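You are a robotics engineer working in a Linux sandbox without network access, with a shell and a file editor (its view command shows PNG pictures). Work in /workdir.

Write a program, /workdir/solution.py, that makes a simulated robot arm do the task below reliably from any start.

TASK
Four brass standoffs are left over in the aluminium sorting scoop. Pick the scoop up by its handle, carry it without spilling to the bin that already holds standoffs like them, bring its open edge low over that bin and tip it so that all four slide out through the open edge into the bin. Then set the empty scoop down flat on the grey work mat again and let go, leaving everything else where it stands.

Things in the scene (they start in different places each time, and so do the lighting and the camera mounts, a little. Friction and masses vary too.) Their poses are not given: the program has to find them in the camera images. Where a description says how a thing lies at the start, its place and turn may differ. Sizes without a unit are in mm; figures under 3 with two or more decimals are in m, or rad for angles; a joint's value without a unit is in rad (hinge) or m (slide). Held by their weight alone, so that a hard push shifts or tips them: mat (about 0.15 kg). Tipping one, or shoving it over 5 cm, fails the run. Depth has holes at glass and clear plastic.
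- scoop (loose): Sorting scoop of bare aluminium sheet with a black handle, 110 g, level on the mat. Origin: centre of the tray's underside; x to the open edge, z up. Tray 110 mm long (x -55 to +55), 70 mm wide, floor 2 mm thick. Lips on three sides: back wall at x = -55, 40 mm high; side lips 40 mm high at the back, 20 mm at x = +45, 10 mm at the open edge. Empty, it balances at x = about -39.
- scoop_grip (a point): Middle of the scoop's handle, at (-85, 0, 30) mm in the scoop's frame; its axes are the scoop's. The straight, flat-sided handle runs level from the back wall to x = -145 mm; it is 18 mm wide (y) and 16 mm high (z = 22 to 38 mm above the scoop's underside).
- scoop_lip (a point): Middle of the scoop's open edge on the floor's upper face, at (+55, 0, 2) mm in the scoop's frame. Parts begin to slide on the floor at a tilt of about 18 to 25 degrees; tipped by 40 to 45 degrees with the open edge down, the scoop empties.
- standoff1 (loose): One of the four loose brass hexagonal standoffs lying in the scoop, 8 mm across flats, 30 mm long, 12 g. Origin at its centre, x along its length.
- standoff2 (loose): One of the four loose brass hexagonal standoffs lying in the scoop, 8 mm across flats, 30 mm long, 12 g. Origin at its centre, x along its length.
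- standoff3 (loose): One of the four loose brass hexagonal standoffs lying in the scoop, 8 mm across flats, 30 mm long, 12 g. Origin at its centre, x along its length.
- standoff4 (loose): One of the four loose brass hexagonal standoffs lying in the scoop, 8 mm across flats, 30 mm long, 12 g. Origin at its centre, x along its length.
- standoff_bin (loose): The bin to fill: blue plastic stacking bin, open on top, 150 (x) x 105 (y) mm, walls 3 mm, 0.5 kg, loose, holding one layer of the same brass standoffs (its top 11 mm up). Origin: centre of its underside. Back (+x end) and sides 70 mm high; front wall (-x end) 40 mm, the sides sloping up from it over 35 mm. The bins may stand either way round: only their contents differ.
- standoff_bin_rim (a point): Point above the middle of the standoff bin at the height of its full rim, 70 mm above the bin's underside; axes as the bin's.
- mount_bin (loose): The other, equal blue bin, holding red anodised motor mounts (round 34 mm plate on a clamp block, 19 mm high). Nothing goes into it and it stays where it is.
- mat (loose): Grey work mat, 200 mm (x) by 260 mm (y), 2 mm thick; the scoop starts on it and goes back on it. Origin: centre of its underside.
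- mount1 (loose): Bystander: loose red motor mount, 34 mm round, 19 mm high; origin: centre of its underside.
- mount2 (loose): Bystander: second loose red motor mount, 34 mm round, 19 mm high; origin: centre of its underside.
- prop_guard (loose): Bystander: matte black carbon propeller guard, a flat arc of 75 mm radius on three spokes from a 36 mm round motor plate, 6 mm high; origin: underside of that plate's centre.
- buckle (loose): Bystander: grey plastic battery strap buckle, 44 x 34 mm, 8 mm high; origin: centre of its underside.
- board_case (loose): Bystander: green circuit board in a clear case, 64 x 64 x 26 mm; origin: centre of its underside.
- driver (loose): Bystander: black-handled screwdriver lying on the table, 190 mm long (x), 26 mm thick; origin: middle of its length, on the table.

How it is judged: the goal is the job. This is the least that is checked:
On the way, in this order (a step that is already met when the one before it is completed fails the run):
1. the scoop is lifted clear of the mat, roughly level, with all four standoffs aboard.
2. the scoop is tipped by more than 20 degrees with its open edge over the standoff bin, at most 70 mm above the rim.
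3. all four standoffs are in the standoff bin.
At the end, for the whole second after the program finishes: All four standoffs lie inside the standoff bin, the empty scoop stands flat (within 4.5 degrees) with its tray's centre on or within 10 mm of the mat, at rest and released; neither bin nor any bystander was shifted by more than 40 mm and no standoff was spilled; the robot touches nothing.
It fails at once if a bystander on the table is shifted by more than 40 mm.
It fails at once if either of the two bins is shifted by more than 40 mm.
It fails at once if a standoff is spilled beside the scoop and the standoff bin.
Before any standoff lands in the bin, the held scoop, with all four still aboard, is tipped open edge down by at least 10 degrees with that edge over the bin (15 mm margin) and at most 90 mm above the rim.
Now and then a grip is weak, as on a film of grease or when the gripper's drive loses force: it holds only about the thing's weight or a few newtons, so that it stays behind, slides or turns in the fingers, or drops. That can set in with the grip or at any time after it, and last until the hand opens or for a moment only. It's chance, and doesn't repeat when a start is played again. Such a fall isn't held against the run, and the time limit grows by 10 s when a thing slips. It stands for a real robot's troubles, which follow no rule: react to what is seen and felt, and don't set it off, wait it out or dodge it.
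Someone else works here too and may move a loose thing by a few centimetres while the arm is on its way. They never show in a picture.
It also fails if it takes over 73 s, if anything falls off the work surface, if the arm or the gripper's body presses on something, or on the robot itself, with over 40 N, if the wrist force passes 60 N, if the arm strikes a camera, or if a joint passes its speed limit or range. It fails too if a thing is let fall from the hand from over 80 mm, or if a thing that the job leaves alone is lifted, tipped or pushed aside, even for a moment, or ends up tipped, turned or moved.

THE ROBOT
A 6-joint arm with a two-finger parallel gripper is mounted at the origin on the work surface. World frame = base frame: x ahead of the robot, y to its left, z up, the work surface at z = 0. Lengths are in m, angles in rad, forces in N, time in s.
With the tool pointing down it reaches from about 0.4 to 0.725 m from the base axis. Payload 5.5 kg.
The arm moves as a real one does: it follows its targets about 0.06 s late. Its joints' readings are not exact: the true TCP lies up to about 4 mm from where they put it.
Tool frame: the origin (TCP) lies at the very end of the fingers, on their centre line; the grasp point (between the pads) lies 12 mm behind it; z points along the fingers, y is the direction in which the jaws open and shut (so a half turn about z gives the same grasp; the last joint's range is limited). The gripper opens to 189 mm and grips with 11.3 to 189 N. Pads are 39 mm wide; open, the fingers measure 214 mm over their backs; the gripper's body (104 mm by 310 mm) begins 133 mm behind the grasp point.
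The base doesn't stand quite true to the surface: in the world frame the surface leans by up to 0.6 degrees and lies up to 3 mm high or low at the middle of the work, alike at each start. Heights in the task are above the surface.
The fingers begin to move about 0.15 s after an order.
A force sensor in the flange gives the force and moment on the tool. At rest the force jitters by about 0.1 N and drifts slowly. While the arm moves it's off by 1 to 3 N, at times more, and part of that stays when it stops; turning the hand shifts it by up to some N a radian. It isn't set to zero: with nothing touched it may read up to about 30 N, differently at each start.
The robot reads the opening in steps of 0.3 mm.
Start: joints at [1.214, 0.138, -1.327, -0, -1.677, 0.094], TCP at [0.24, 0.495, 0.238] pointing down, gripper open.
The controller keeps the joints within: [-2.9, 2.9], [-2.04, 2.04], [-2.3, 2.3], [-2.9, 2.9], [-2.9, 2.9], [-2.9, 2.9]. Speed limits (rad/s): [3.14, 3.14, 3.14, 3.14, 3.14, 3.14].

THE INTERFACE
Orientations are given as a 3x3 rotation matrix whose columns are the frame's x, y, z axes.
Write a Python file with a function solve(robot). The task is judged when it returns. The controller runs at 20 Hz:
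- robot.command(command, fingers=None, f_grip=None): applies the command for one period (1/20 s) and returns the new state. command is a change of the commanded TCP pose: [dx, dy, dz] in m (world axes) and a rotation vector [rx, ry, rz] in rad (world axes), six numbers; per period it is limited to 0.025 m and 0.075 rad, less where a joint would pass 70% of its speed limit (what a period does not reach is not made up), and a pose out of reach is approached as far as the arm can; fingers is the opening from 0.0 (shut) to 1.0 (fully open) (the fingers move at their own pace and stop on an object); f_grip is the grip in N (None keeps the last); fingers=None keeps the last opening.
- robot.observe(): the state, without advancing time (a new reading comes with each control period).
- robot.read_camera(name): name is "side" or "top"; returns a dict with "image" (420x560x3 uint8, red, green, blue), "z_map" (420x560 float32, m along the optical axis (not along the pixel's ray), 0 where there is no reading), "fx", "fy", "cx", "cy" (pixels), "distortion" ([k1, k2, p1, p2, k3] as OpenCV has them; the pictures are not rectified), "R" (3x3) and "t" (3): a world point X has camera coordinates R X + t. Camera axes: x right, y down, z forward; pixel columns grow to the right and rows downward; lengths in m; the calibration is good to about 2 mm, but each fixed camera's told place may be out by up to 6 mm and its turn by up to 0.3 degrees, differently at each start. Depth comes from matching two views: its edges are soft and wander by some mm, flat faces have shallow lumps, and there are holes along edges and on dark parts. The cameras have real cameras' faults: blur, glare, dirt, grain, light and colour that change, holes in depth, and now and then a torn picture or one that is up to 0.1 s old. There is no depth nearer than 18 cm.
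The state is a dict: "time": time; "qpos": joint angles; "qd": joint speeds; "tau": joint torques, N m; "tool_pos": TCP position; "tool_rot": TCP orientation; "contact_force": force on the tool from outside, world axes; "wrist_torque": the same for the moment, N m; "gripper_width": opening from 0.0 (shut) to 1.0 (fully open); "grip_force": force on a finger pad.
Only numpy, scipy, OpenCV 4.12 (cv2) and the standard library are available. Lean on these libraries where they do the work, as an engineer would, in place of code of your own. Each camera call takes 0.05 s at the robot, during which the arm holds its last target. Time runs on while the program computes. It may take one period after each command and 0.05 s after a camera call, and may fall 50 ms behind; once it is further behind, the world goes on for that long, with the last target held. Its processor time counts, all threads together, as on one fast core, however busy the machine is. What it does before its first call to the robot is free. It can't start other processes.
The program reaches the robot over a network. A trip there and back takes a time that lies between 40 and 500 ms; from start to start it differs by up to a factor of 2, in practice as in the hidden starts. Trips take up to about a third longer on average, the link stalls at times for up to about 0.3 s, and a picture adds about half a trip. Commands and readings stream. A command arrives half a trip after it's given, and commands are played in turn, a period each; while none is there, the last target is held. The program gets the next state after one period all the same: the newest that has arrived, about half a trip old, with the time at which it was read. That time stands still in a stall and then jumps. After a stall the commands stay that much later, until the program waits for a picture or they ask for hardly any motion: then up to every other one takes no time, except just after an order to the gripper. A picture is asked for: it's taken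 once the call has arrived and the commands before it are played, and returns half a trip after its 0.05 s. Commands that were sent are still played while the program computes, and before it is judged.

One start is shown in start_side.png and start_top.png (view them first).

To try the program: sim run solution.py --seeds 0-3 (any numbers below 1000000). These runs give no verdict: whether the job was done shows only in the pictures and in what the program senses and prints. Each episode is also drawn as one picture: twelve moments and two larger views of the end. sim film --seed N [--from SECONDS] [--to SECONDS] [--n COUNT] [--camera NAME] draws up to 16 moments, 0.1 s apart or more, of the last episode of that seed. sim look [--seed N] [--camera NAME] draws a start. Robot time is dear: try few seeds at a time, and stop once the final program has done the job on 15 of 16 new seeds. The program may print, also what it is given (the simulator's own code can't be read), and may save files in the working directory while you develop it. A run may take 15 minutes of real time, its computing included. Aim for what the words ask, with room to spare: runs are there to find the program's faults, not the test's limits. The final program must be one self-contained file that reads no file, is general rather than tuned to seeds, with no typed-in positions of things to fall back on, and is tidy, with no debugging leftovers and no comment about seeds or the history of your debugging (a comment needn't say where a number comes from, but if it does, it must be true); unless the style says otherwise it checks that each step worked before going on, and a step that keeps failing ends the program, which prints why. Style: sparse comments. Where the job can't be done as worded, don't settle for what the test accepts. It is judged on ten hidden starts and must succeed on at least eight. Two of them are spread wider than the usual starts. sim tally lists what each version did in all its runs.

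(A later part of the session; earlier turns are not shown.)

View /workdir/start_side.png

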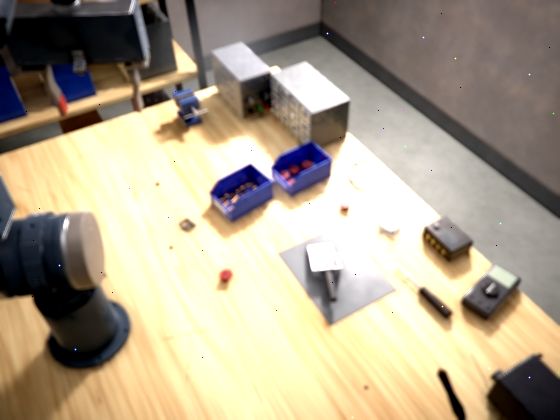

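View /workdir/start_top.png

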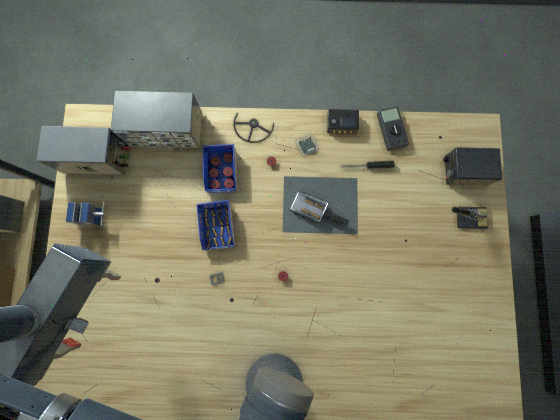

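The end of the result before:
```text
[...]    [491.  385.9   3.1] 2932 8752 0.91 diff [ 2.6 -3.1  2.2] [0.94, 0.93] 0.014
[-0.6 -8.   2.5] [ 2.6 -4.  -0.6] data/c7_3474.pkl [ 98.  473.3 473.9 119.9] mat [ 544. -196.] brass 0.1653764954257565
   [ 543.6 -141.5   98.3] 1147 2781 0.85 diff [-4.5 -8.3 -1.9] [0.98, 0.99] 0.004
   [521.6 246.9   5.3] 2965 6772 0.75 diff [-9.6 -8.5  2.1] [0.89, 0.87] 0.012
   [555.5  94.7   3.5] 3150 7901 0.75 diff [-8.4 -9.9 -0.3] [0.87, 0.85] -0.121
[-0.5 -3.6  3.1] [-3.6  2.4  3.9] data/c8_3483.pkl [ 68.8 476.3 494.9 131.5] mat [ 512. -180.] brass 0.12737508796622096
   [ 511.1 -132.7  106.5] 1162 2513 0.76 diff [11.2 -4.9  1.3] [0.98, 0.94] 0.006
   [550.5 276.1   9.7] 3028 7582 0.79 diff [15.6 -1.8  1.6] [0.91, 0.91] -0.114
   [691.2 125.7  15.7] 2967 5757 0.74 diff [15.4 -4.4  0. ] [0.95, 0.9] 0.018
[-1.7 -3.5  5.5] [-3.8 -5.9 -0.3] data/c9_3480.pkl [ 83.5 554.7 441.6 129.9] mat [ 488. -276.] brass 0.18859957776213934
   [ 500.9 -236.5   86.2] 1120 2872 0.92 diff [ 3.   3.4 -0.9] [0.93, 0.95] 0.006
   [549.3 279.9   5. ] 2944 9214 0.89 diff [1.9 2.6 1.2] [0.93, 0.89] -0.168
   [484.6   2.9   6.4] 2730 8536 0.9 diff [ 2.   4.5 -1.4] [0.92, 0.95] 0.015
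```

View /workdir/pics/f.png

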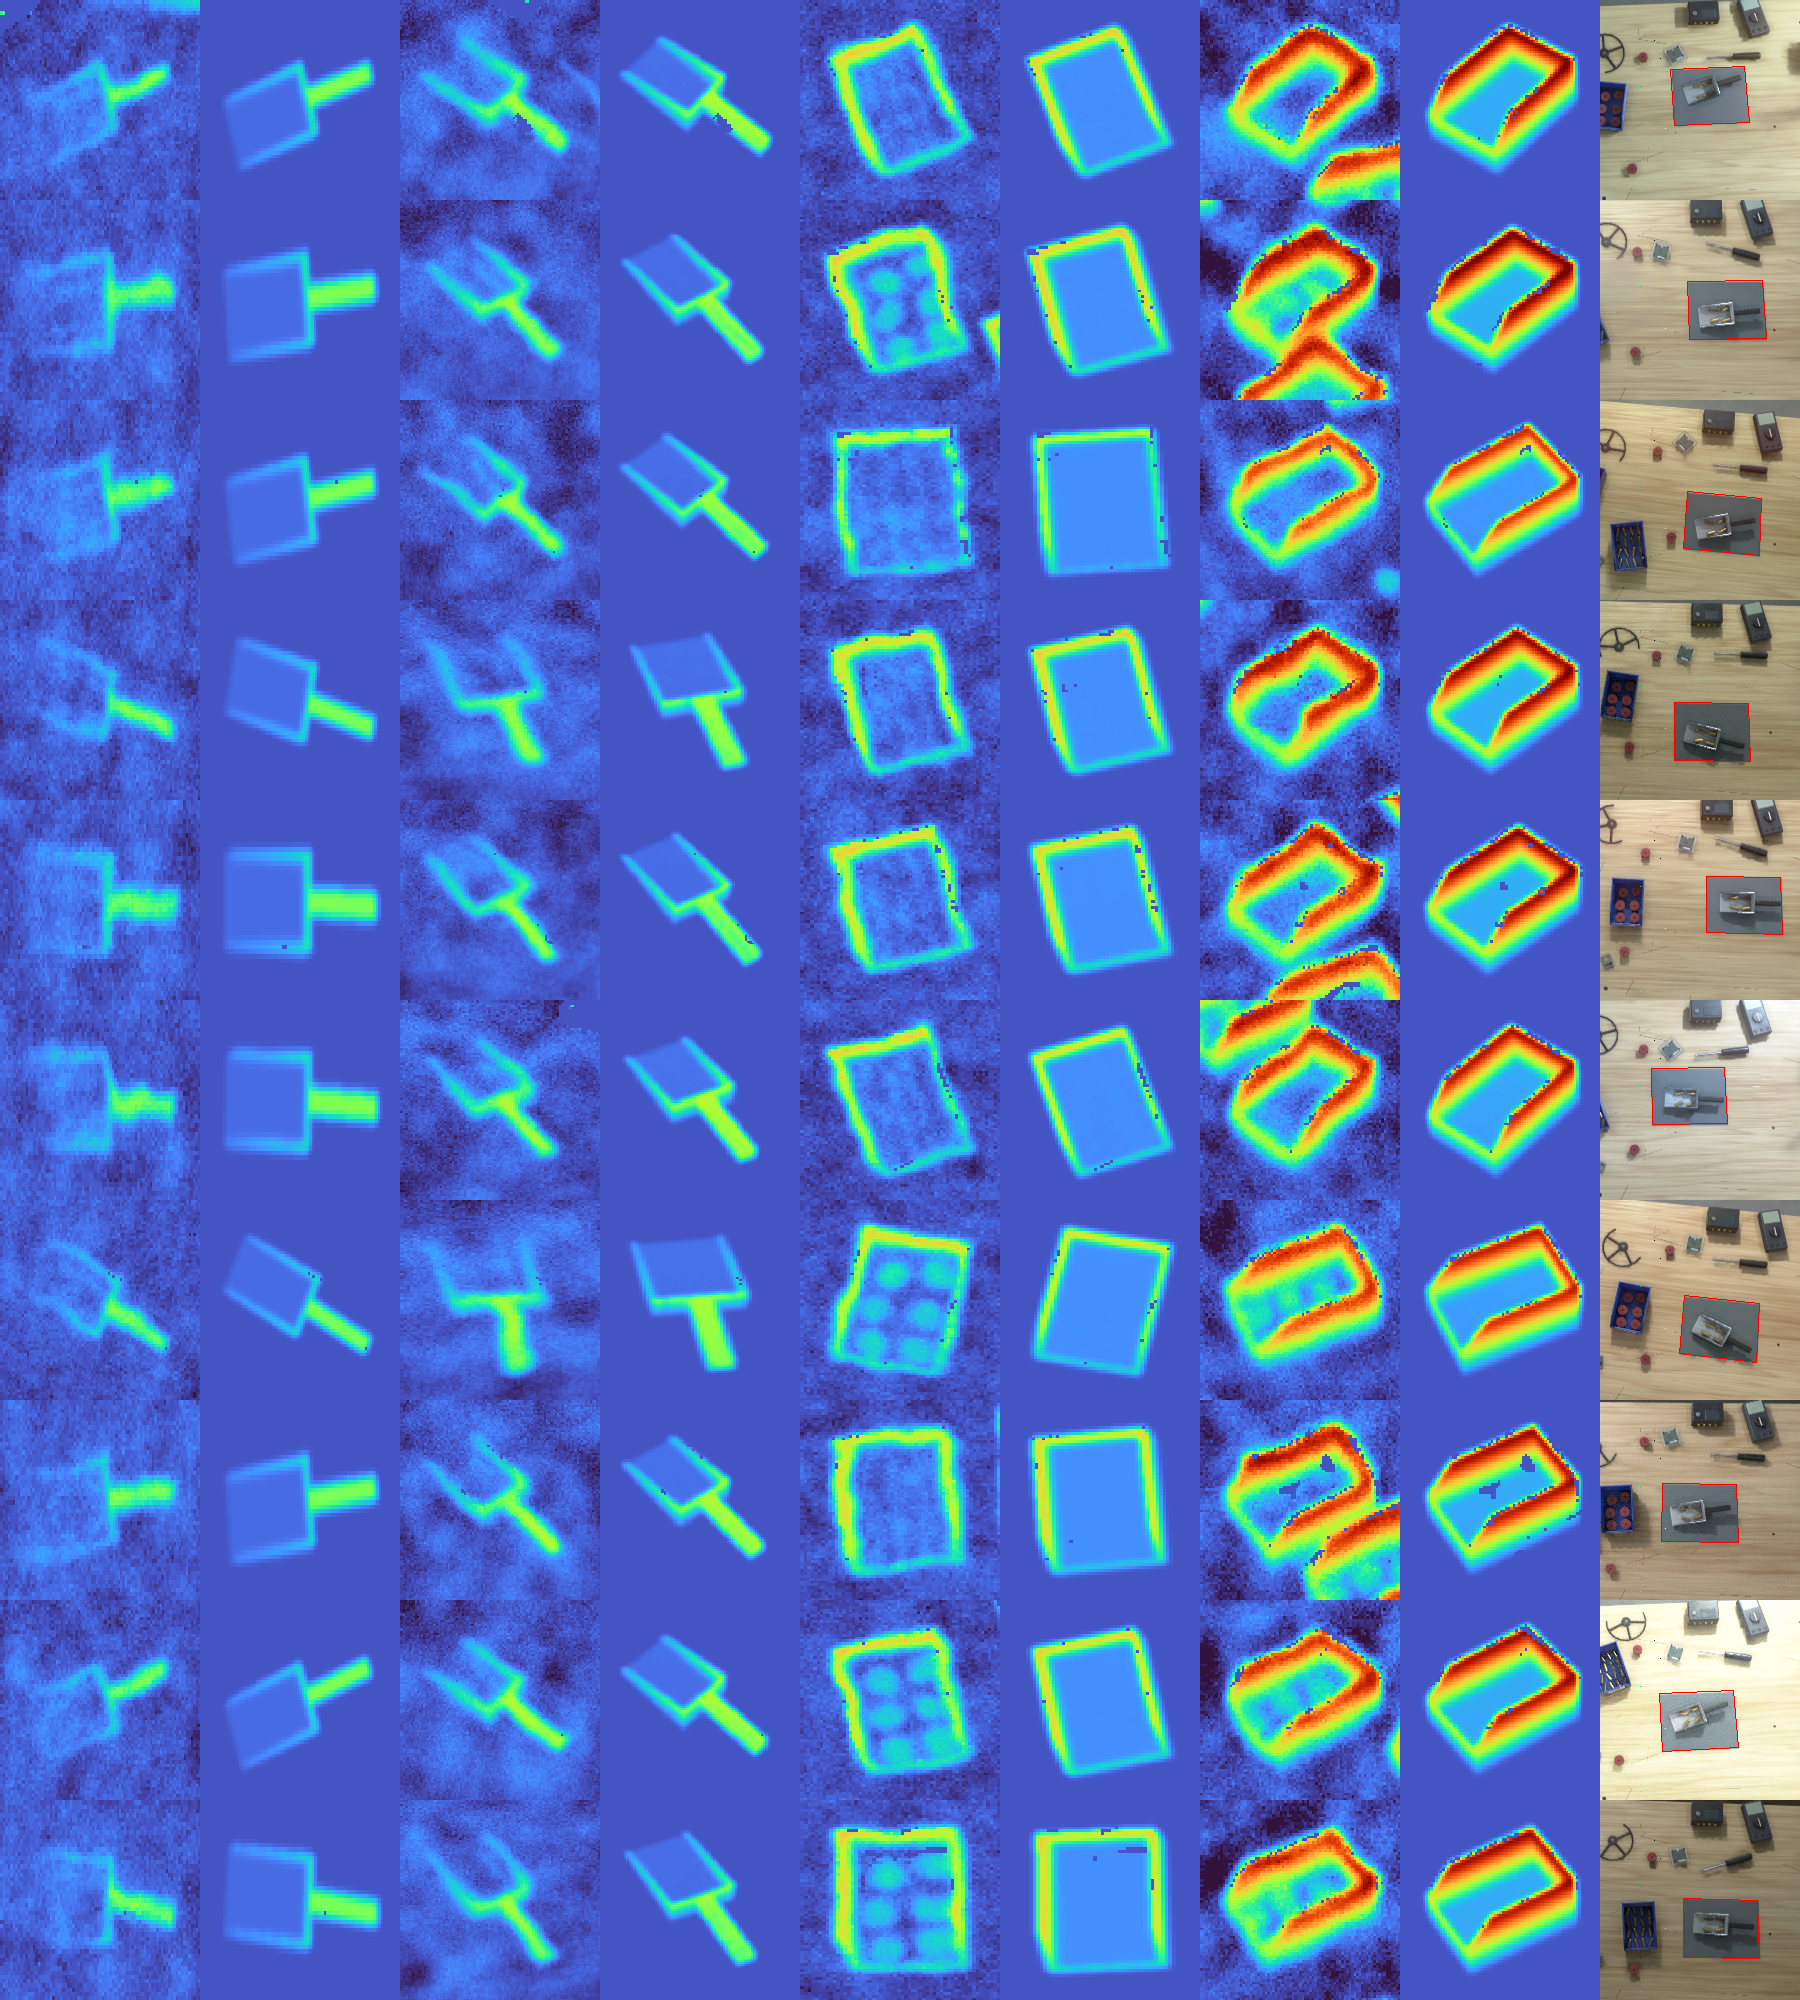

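```bash
cd /workdir; cat > p_tail.py <<'E'


# ---------------------------------------------------------------- moving

DOWN = np.diag([1.0, -1.0, -1.0, 1.0])
PAD = np.array([0.0, 0.0, -0.012])
SHOULDER, WRIST, REACH = np.array([0, 0, 0.293]), np.array([0, 0, -0.477]), 0.825
STROKE = 0.189
OPEN = 0.070 / STROKE
GRIP_FORCE = 80.0


def wrist_turn(tool):
    """About the angle of the last joint."""
    return wrap(np.arctan2(tool[1, 3], tool[0, 3]) - heading(tool))


def stretch(tool):
    return np.linalg.norm(apply(tool, WRIST) - SHOULDER)


def raised(T, dz):
    return pose((0, 0, dz)) @ T


def gap(A, B, point=(0, 0, 0)):
    turn = Rotation.from_matrix(A[:3, :3] @ B[:3, :3].T).magnitude()
    return np.linalg.norm(apply(A, point) - apply(B, point)), turn


class Arm:
    def __init__(self, robot, table):
        self.robot, self.table = robot, table
        self.state = robot.observe()
        self.target = self.tool()
        self.fingers = None

    def tool(self):
        T = np.eye(4)
        T[:3, :3], T[:3, 3] = self.state["tool_rot"], self.state["tool_pos"]
        return np.linalg.inv(self.table) @ T

    def width(self):
        return self.state["gripper_width"] * STROKE

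    def send(self, T):
        a, b = self.table @ self.target, self.table @ T
        change = np.r_[b[:3, 3] - a[:3, 3], Rotation.from_matrix(b[:3, :3] @ a[:3, :3].T).as_rotvec()]
        self.state = self.robot.command(change, fingers=self.fingers, f_grip=GRIP_FORCE)
        self.target = T

    def wait(self, seconds):
        forces = []
        for _ in range(round(seconds * 20)):
            self.send(self.target)
            forces.append(self.state["contact_force"])
        return np.mean(forces, 0)

    def arrive(self):
        for _ in range(30):
            distance, turn = gap(self.tool(), self.target)
            if distance < 0.001 and turn < 0.005:
                return True
            self.send(self.target)
        self.target = self.tool()
        return False

    def glide(self, goal, speed=0.25, rate=0.9, accel=0.8, pivot=(0, 0, 0), stop=None):
        """Move the tool point pivot in a straight line. False if stop() ended the move."""
        def coordinates(T):
            _, pitch, roll = Rotation.from_matrix((T @ DOWN)[:3, :3]).as_euler("ZYX")
            return np.r_[apply(T, pivot), np.arctan2(T[1, 3], T[0, 3]) - wrist_turn(T), pitch, roll]

        a, b = coordinates(self.target), coordinates(goal)
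        turn = np.linalg.norm((b - a)[3:])
        distance = max(np.linalg.norm((b - a)[:3]), gap(self.target, goal)[0])
        seconds = max(1.5 * distance / speed, 1.5 * turn / rate, np.sqrt(6 * distance / accel), np.sqrt(2 * turn), 0.1)
        for s in np.linspace(0, 1, int(np.ceil(seconds * 20)) + 1)[1:]:
            c = a + (b - a) * s * s * (3 - 2 * s)
            self.send(pose(c[:3], *c[3:]) @ DOWN @ pose(-np.asarray(pivot)))
            if stop and stop():
                return False
        return True

    def move(self, goal, **options):
        for _ in range(2):
            if not self.glide(goal, **options):
                return False
            if self.arrive():
                return True
        raise Failure("the arm cannot reach its target")

    def feel(self, goal, limit, speed):
        """Move until the goal is reached (True) or something pushes back by limit (False)."""
        rest = self.wait(0.1)
        return self.move(goal, speed=speed, accel=0.4,
                         stop=lambda: self.state["contact_force"][2] - rest[2] > limit)

    def set_fingers(self, opening):
        self.fingers = opening
        self.wait(0.35)
        history = []
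        for _ in range(60):
            self.send(self.target)
            if not history or self.state["time"] > history[-1][0]:
                history.append((self.state["time"], self.width()))
            done = self.state["grip_force"] > 0.5 or abs(self.width() - opening * STROKE) < 0.004
            if len(history) > 3 and abs(history[-4][1] - self.width()) < 0.0005 and (done or len(history) > 16):
                return


# ---------------------------------------------------------------- the job

CARRY = RIM + 0.035
TIP = 47 * DEG


class Slip(Exception):
    pass


def pour_pose(bin_pose, yaw, tilt, above_rim):
    """Pose of the scoop with its open edge a little short of the bin's middle."""
    lip = apply(bin_pose, (0.006, 0, RIM + above_rim)) - 0.010 * np.array([np.cos(yaw), np.sin(yaw), 0])
    return pose(lip, yaw, tilt) @ pose(-LIP)


class Job:
    def __init__(self, robot):
        self.robot = robot
        self.cameras = [Camera(robot, name) for name in ("top", "side")]
        views = [camera.look(3) for camera in self.cameras]
        planes = [view.surface() for view in views]
        for view, plane in zip(views, planes):
            view.camera.T = np.linalg.inv(surface_pose(plane)) @ view.camera.T
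            view.update()
        self.arm = Arm(robot, surface_pose(np.mean(planes, 0)))
        self.survey(views)
        self.held = None

    def survey(self, views):
        scoop, bins = find_scoop(views), find_bins(views)
        offsets = []
        for fit, shape, z in ((scoop, SCOOP, MAT_TOP), (bins[0], BIN, 0), (bins[1], BIN, 0)):
            top, side = (Fit([view], shape, lying(z), fit.x, (30, 30, 30), steps=6) for view in views)
            offsets.append((top.T - side.T)[:3, 3])
        for view, share in zip(views, (-0.5, 0.5)):
            view.camera.T = pose(share * np.average(offsets, 0, (2, 1, 1))) @ view.camera.T
            view.update()
        scoop = Fit(views, SCOOP, lying(MAT_TOP), scoop.x, (30, 30, 30))
        bins = [Fit(views, BIN, lying(0), b.x, (30, 30, 30), steps=5) for b in bins]
        bins.sort(key=lambda b: brassiness(views[0], b.T))
        self.scoop, self.bin, self.other_bin = scoop.T, bins[1].T, bins[0].T
        self.mat = find_mat(views[0], self.scoop)
        self.brass = brass_in_tray(views[0], self.scoop)
        log("survey", scoop.x, scoop.match, bins[1].x, bins[1].match, bins[0].x, self.mat[:2, 3] * 1000, self.brass)

    def look(self, frames=1):
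        views = [camera.look(frames) for camera in self.cameras]
        self.arm.state = self.robot.observe()
        for view in views:
            for side in (-1, 1):
                view.hide(apply(self.arm.tool(), FINGER * (1, side, 1) + (0, side * self.arm.width() / 2, 0)))
        return views

    def tool_for(self, scoop):
        return scoop @ np.linalg.inv(self.held)

    def pour_heading(self, held):
        """Across the bin if the arm can, else as near to that as its reach allows."""
        def cost(yaw):
            tool = pour_pose(self.bin, yaw, TIP, 0) @ np.linalg.inv(held)
            return (0.5 * abs(np.cos(yaw - heading(self.bin))) + abs(wrap(yaw - natural))
                    + 40 * max(stretch(tool) - REACH + 0.02, 0) + 10 * max(abs(wrist_turn(tool)) - 2.4, 0))

        azimuth = np.arctan2(self.bin[1, 3], self.bin[0, 3])
        natural = azimuth + np.copysign(np.pi / 2, wrap(heading(self.scoop) - azimuth))
        return min(natural + np.arange(-45, 61, 3) * DEG * np.sign(natural - azimuth), key=cost)

    def grasp_pose(self):
        options = [self.scoop @ pose(GRIP - (0, 0, 0.003), yaw) @ DOWN @ pose(-PAD) for yaw in (0, np.pi)]
        return min(options, key=lambda tool: abs(wrist_turn(tool)))

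    def scoop_moved(self, tolerance):
        fit = find_scoop(self.look(), self.scoop)
        distance, turn = gap(fit.T, self.scoop, GRIP)
        log("scoop", fit.x, fit.match, fit.pixels, fit.gain, distance * 1000, turn / DEG)
        moved = distance > tolerance or turn > 6 * DEG
        if moved:
            self.scoop = fit.T
        return moved

    def pick(self):
        arm = self.arm
        arm.fingers = OPEN
        for _ in range(5):
            grasp = self.grasp_pose()
            if gap(arm.target, grasp)[0] > 0.2:
                arm.glide(raised(grasp, 0.14), speed=0.45, rate=1.35, accel=1.5)
            arm.move(raised(grasp, 0.055))
            if self.scoop_moved(0.006):
                continue
            if arm.feel(grasp, 7, 0.08) and not self.scoop_moved(0.008):
                arm.set_fingers(0.0)
                log("closed", arm.width(), arm.state["grip_force"])
                if 0.014 < arm.width() < 0.022:
                    self.held = np.linalg.inv(grasp) @ self.scoop
                    return
                arm.set_fingers(OPEN)
            arm.move(raised(arm.target, 0.055))
        raise Failure("could not grasp the handle")

    def check_hold(self, views):
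        tool = self.arm.tool()
        start = tool @ self.held @ pose(GRIP)

        def place(x):
            return start @ pose(x[:3] / 1000, pitch=x[3] * DEG) @ pose(-GRIP)

        fit = Fit(views, SCOOP, place, (0, 0, 0, 0), (8, 4, 6, 20))
        log("hold", fit.x, fit.match, fit.pixels, self.arm.width(), self.arm.state["grip_force"])

    def lift(self):
        arm = self.arm
        self.check_hold(self.look())
        arm.move(raised(arm.target, 0.02), accel=0.3)
        self.check_hold(self.look())
        arm.move(raised(arm.target, CARRY - 0.02))
        self.check_hold(self.look())

    def bin_moved(self, views):
        x0 = np.r_[self.bin[:2, 3] * 1000, heading(self.bin) / DEG]
        guess = best_matches(relief_plan(views, BIN), BIN.stencil, turns_near(self.bin, 30), 1, self.bin[:3, 3], 0.06)[0]
        fit = max((Fit(views, BIN, lying(0), x, (30, 30, 20), margin=0.008, steps=6) for x in (x0, guess)),
                  key=lambda f: f.gain)
        distance, turn = gap(fit.T, self.bin)
        log("bin", fit.x, fit.match, fit.pixels, distance * 1000, turn / DEG)
        moved = distance > 0.008 or turn > 8 * DEG
        if moved:
            self.bin = fit.T
        return moved

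    def pour(self):
        arm = self.arm
        lip = apply(self.held, LIP)
        yaw = self.pour_heading(self.held)
        log("pour yaw", yaw / DEG, stretch(self.tool_for(pour_pose(self.bin, yaw, TIP, 0))))

        def at(tilt, above_rim):
            return self.tool_for(pour_pose(self.bin, yaw, tilt, above_rim))

        arm.glide(at(0, CARRY - RIM), pivot=lip)
        for _ in range(4):
            arm.move(at(11 * DEG, 0.022), pivot=lip, rate=0.5)
            views = self.look()
            self.check_hold(views)
            if not self.bin_moved(views):
                break
        else:
            raise Failure("the bin does not stay in place")
        arm.move(at(TIP, 0.002), pivot=lip, rate=0.45)
        arm.wait(0.5)
        self.check_hold(self.look())
        arm.move(at(10 * DEG, CARRY - RIM), pivot=lip)
        self.check_hold(self.look())

    def put_down(self):
        arm = self.arm
        spot = pose(self.mat[:3, 3], heading(self.scoop)) @ pose((0.03, 0, 0))
        arm.glide(self.tool_for(raised(spot, CARRY)), speed=0.35)
        arm.move(self.tool_for(raised(spot, 0.02)))
        self.check_hold(self.look())
        touched = not arm.feel(self.tool_for(raised(spot, -0.003)), 4, 0.02)
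        log("touch", touched, (arm.tool() @ self.held)[2, 3] * 1000)
        arm.set_fingers(OPEN)
        self.scoop, self.held = spot, None
        arm.move(raised(arm.target, 0.15))

    def run(self):
        self.pick()
        self.lift()
        self.pour()
        self.put_down()
        views = self.look(2)
        fit = find_scoop(views, self.scoop)
        log("end", fit.x, fit.match, brass_in_tray(views[0], fit.T))


def solve(robot):
    try:
        Job(robot).run()
    except Failure as reason:
        print("Stopped:", reason)
E
sed -i 's/^FINGERS = .*/FINGER = corners((-0.023, -0.002, -0.150), (0.023, 0.022, 0.003))/' p_head.py
cat > p_dev.py <<'E'


import pickle as _pk, os as _os, traceback as _tb
np.set_printoptions(precision=1, suppress=True, linewidth=170)
_R = {}
def log(*a):
    print("%5.1f" % _R["p"].last["time"], *[round(float(x), 3) if isinstance(x, (float, np.floating)) else x for x in a])
    _R["p"].ev.append((len(_R["p"].states), len(_R["p"].shots), a))
class _Proxy:
    def __init__(s, r): s.r = r; s.states = []; s.shots = []; s.ev = []; s.last = r.observe()
    def observe(s): s.last = s.r.observe(); return s.last
    def command(s, c, fingers=None, f_grip=None):
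        s.last = s.r.command(c, fingers=fingers, f_grip=f_grip); s.states.append(s.last); return s.last
    def read_camera(s, n):
        c = s.r.read_camera(n); s.shots.append((n, c, s.observe())); return c
_init = Job.__init__
def _i(self, robot):
    _R["job"] = self; _init(self, robot)
Job.__init__ = _i
_solve = solve
def solve(robot):
    p = _R["p"] = _Proxy(robot)
    try: _solve(p)
    except Exception: print(_tb.format_exc())
    finally:
        j = _R["job"]
        name = "/workdir/data/r_%d_%d.pk" % (j.mat[0, 3] * 1000, _os.getpid())
        print(name)
        _pk.dump(dict(states=p.states, shots=p.shots, ev=p.ev, cams=[c.T for c in j.cameras], table=j.arm.table), open(name, "wb"))
E
cat p_head.py p_tail.py p_dev.py > dev.py; time sim run dev.py --seeds 0-3
```

```text
seed 0: ran (29.15 s, 1.09 s of it while the program computed)
  peaks (forces smoothed over 0.04 s; joint_speed as a share of its limit): {'wrist_N': 27.28, 'joint_speed': 0.36}
  printed:
      1.2 survey [ 524.5 -239.7   94.2] 0.958 [494.4 193.1  22.5] 0.901 [575.4 373.6  20. ] [ 544. -280.] 0.194
      5.9 scoop [ 525.1 -239.9   93.8] 0.944 374 1170.824 0.24 0.436
      7.6 scoop [ 524.7 -238.2   93.8] 0.978 276 840.317 1.481 0.415
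      8.3 closed 0.018 79.983
      8.6 hold [ 0.8 -1.  -0.7 -0.9] 0.982 164 0.018 79.983
      9.6 hold [ 2.  -0.2 -1.7 -0.6] 0.984 667 0.018 79.984
     10.8 hold [ 1.9 -2.5 -2.7 -0.8] 0.956 734 0.018 79.979
     10.8 pour yaw 111.339 0.631
     14.6 hold [ 0.4 -2.9  0.7  0.2] 0.873 701 0.018 79.987
     14.6 bin [492.9 191.7  21.2] 0.855 1425 2.072 1.329
     17.6 hold [ 4.6 -3.5 -0.   0.7] 0.849 498 0.018 80.001
     19.5 hold [ 0.8 -2.1 -0.6  0. ] 0.851 841 0.018 80.0
     22.7 hold [ 0.2 -2.8 -3.8 -1.5] 0.982 670 0.018 80.002
     24.6 touch True 2.183
     27.6 end [ 544.  -249.9   93.8] 0.936 0.0
    /workdir/data/r_544_6573.pk
seed 1: ran (33.98 s, 0.94 s of it while the program computed)
  peaks (forces smoothed over 0.04 s; joint_speed as a share of its limit): {'wrist_N': 19.11, 'joint_speed': 0.32}
  printed:
      1.0 survey [ 607.3 -189.   104.4] 0.958 [558.3 330.9  21.3] 0.876 [560.6 127.4 351.6] [ 588. -224.] 0.201
      5.6 scoop [ 599.9 -189.1  107.1] 0.881 226 542.226 3.375 2.777
      7.2 scoop [ 679.  -233.2  105.8] 0.123 504 -764.603 85.702 1.402
      9.8 scoop [ 606.7 -188.4  104.8] 0.94 762 2271.734 86.074 0.931
     11.3 scoop [ 599.8 -189.1  107. ] 0.931 248 654.963 3.554 2.181
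     12.9 scoop [ 605.6 -189.3  104.8] 0.845 194 452.288 1.446 0.004
     13.5 closed 0.018 79.964
     13.8 hold [ 1.5  3.1 -2.1 -1.3] 0.971 138 0.018 79.964
     14.8 hold [ 0.9  2.4 -4.2 -0.9] 0.974 265 0.018 79.957
     15.9 hold [-0.7  0.5 -1.8  0.4] 0.924 224 0.018 79.963
     15.9 pour yaw 120.652 0.733
     20.4 hold [ 1.6 -0.4 -0.3  0.2] 0.851 657 0.018 79.956
     20.4 bin [559.8 330.8  21.9] 0.873 1747 1.506 0.534
     23.3 hold [ 2.4 -0.4  2.   1.8] 0.879 539 0.018 80.0
     25.1 hold [ 1.  -0.7  0.1 -0.2] 0.858 711 0.018 80.0
     28.5 hold [-1.   1.2 -2.1 -0.5] 0.965 318 0.018 79.997
     30.1 touch True 2.64
     32.5 end [ 578.4 -194.9  104.3] 0.984 0.0
    /workdir/data/r_588_6575.pk
seed 2: ran (30.76 s, 0.64 s of it while the program computed)
  peaks (forces smoothed over 0.04 s; joint_speed as a share of its limit): {'wrist_N': 35.21, 'joint_speed': 0.32}
  printed:
      1.2 survey [ 465.6 -192.2   75.6] 0.986 [578.1 364.2  16.5] 0.92 [590.7  88.3 352.3] [ 480. -232.] 0.237
      6.4 scoop [ 465.2 -190.    76.3] 0.971 524 1771.365 2.048 0.686
      7.9 scoop [ 464.5 -190.1   75.5] 0.94 402 1316.571 2.446 0.108
      8.5 closed 0.018 79.951
      8.8 hold [-0.2 -6.7 -1.2 -1. ] 0.958 166 0.018 79.948
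      9.9 hold [ 1.7 -4.6 -0.4  0.5] 0.963 750 0.018 79.951
     11.1 hold [-0.7 -6.7  2.7  1.9] 0.967 813 0.018 79.951
     11.1 pour yaw 122.214 0.764
     16.0 hold [-3.1 -9.7  0.2 -0.8] 0.835 599 0.018 79.951
     16.0 bin [577.  363.7  16.5] 0.872 1736 1.168 0.035
     19.3 hold [-4.9 -8.4 -0.   0.4] 0.734 421 0.018 79.998
     21.2 hold [ -5.8 -10.1   0.9  -1. ] 0.798 589 0.018 80.0
     24.9 hold [ 0.2 -6.2 -0.6  1.2] 0.975 769 0.018 80.001
     26.6 touch True 2.228
     29.3 end [ 495.7 -205.    75.8] 0.96 0.0
    /workdir/data/r_480_6578.pk
seed 3: ran (32.91 s, 0.73 s of it while the program computed)
  peaks (forces smoothed over 0.04 s; joint_speed as a share of its limit): {'wrist_N': 21.79, 'joint_speed': 0.35}
  printed:
      1.1 survey [ 559.  -288.6   88.5] 0.955 [610.2 276.6  14.7] 0.93 [548.9  83.8  -2.3] [ 556. -324.] 0.194
      5.8 scoop [ 562.3 -288.8   86.4] 0.861 418 1165.976 0.047 2.124
      7.5 scoop [ 557.4 -288.    87.3] 0.888 295 778.218 3.596 1.237
      8.2 closed 0.018 79.992
      8.4 hold [ 2.3 -1.5 -2.6 -2.2] 0.937 175 0.018 79.993
      9.5 hold [ 0.3 -1.6  0.5  0. ] 0.934 833 0.018 79.991
     12.9 hold [-0.8 -0.8  3.   1.5] 0.956 923 0.018 79.993
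     12.9 pour yaw 114.383 0.752
     18.6 hold [ 0.9 -2.9 -3.6 -1.1] 0.84 777 0.018 79.993
     18.6 bin [609.6 275.3  14.1] 0.909 1499 1.395 0.607
     21.6 hold [ 3.2 -1.9 -0.2  0.8] 0.831 520 0.018 80.0
     23.4 hold [ 2.1 -2.1 -2.9  0.4] 0.84 768 0.018 80.002
     26.9 hold [ 0.9 -1.6 -2.7 -0.2] 0.965 821 0.018 79.996
     28.5 touch True 2.423
     31.5 end [ 558.9 -293.8   88.3] 0.937 0.0
    /workdir/data/r_556_6576.pk
seed 0 drawn, picture: /workdir/pics/film_15_0.png
seed 1 drawn, picture: /workdir/pics/film_15_1.png
seed 2 drawn, picture: /workdir/pics/film_15_2.png
seed 3 drawn, picture: /workdir/pics/film_15_3.png
4 run

real	2m45.158s
user	0m0.053s
sys	0m0.024s
```

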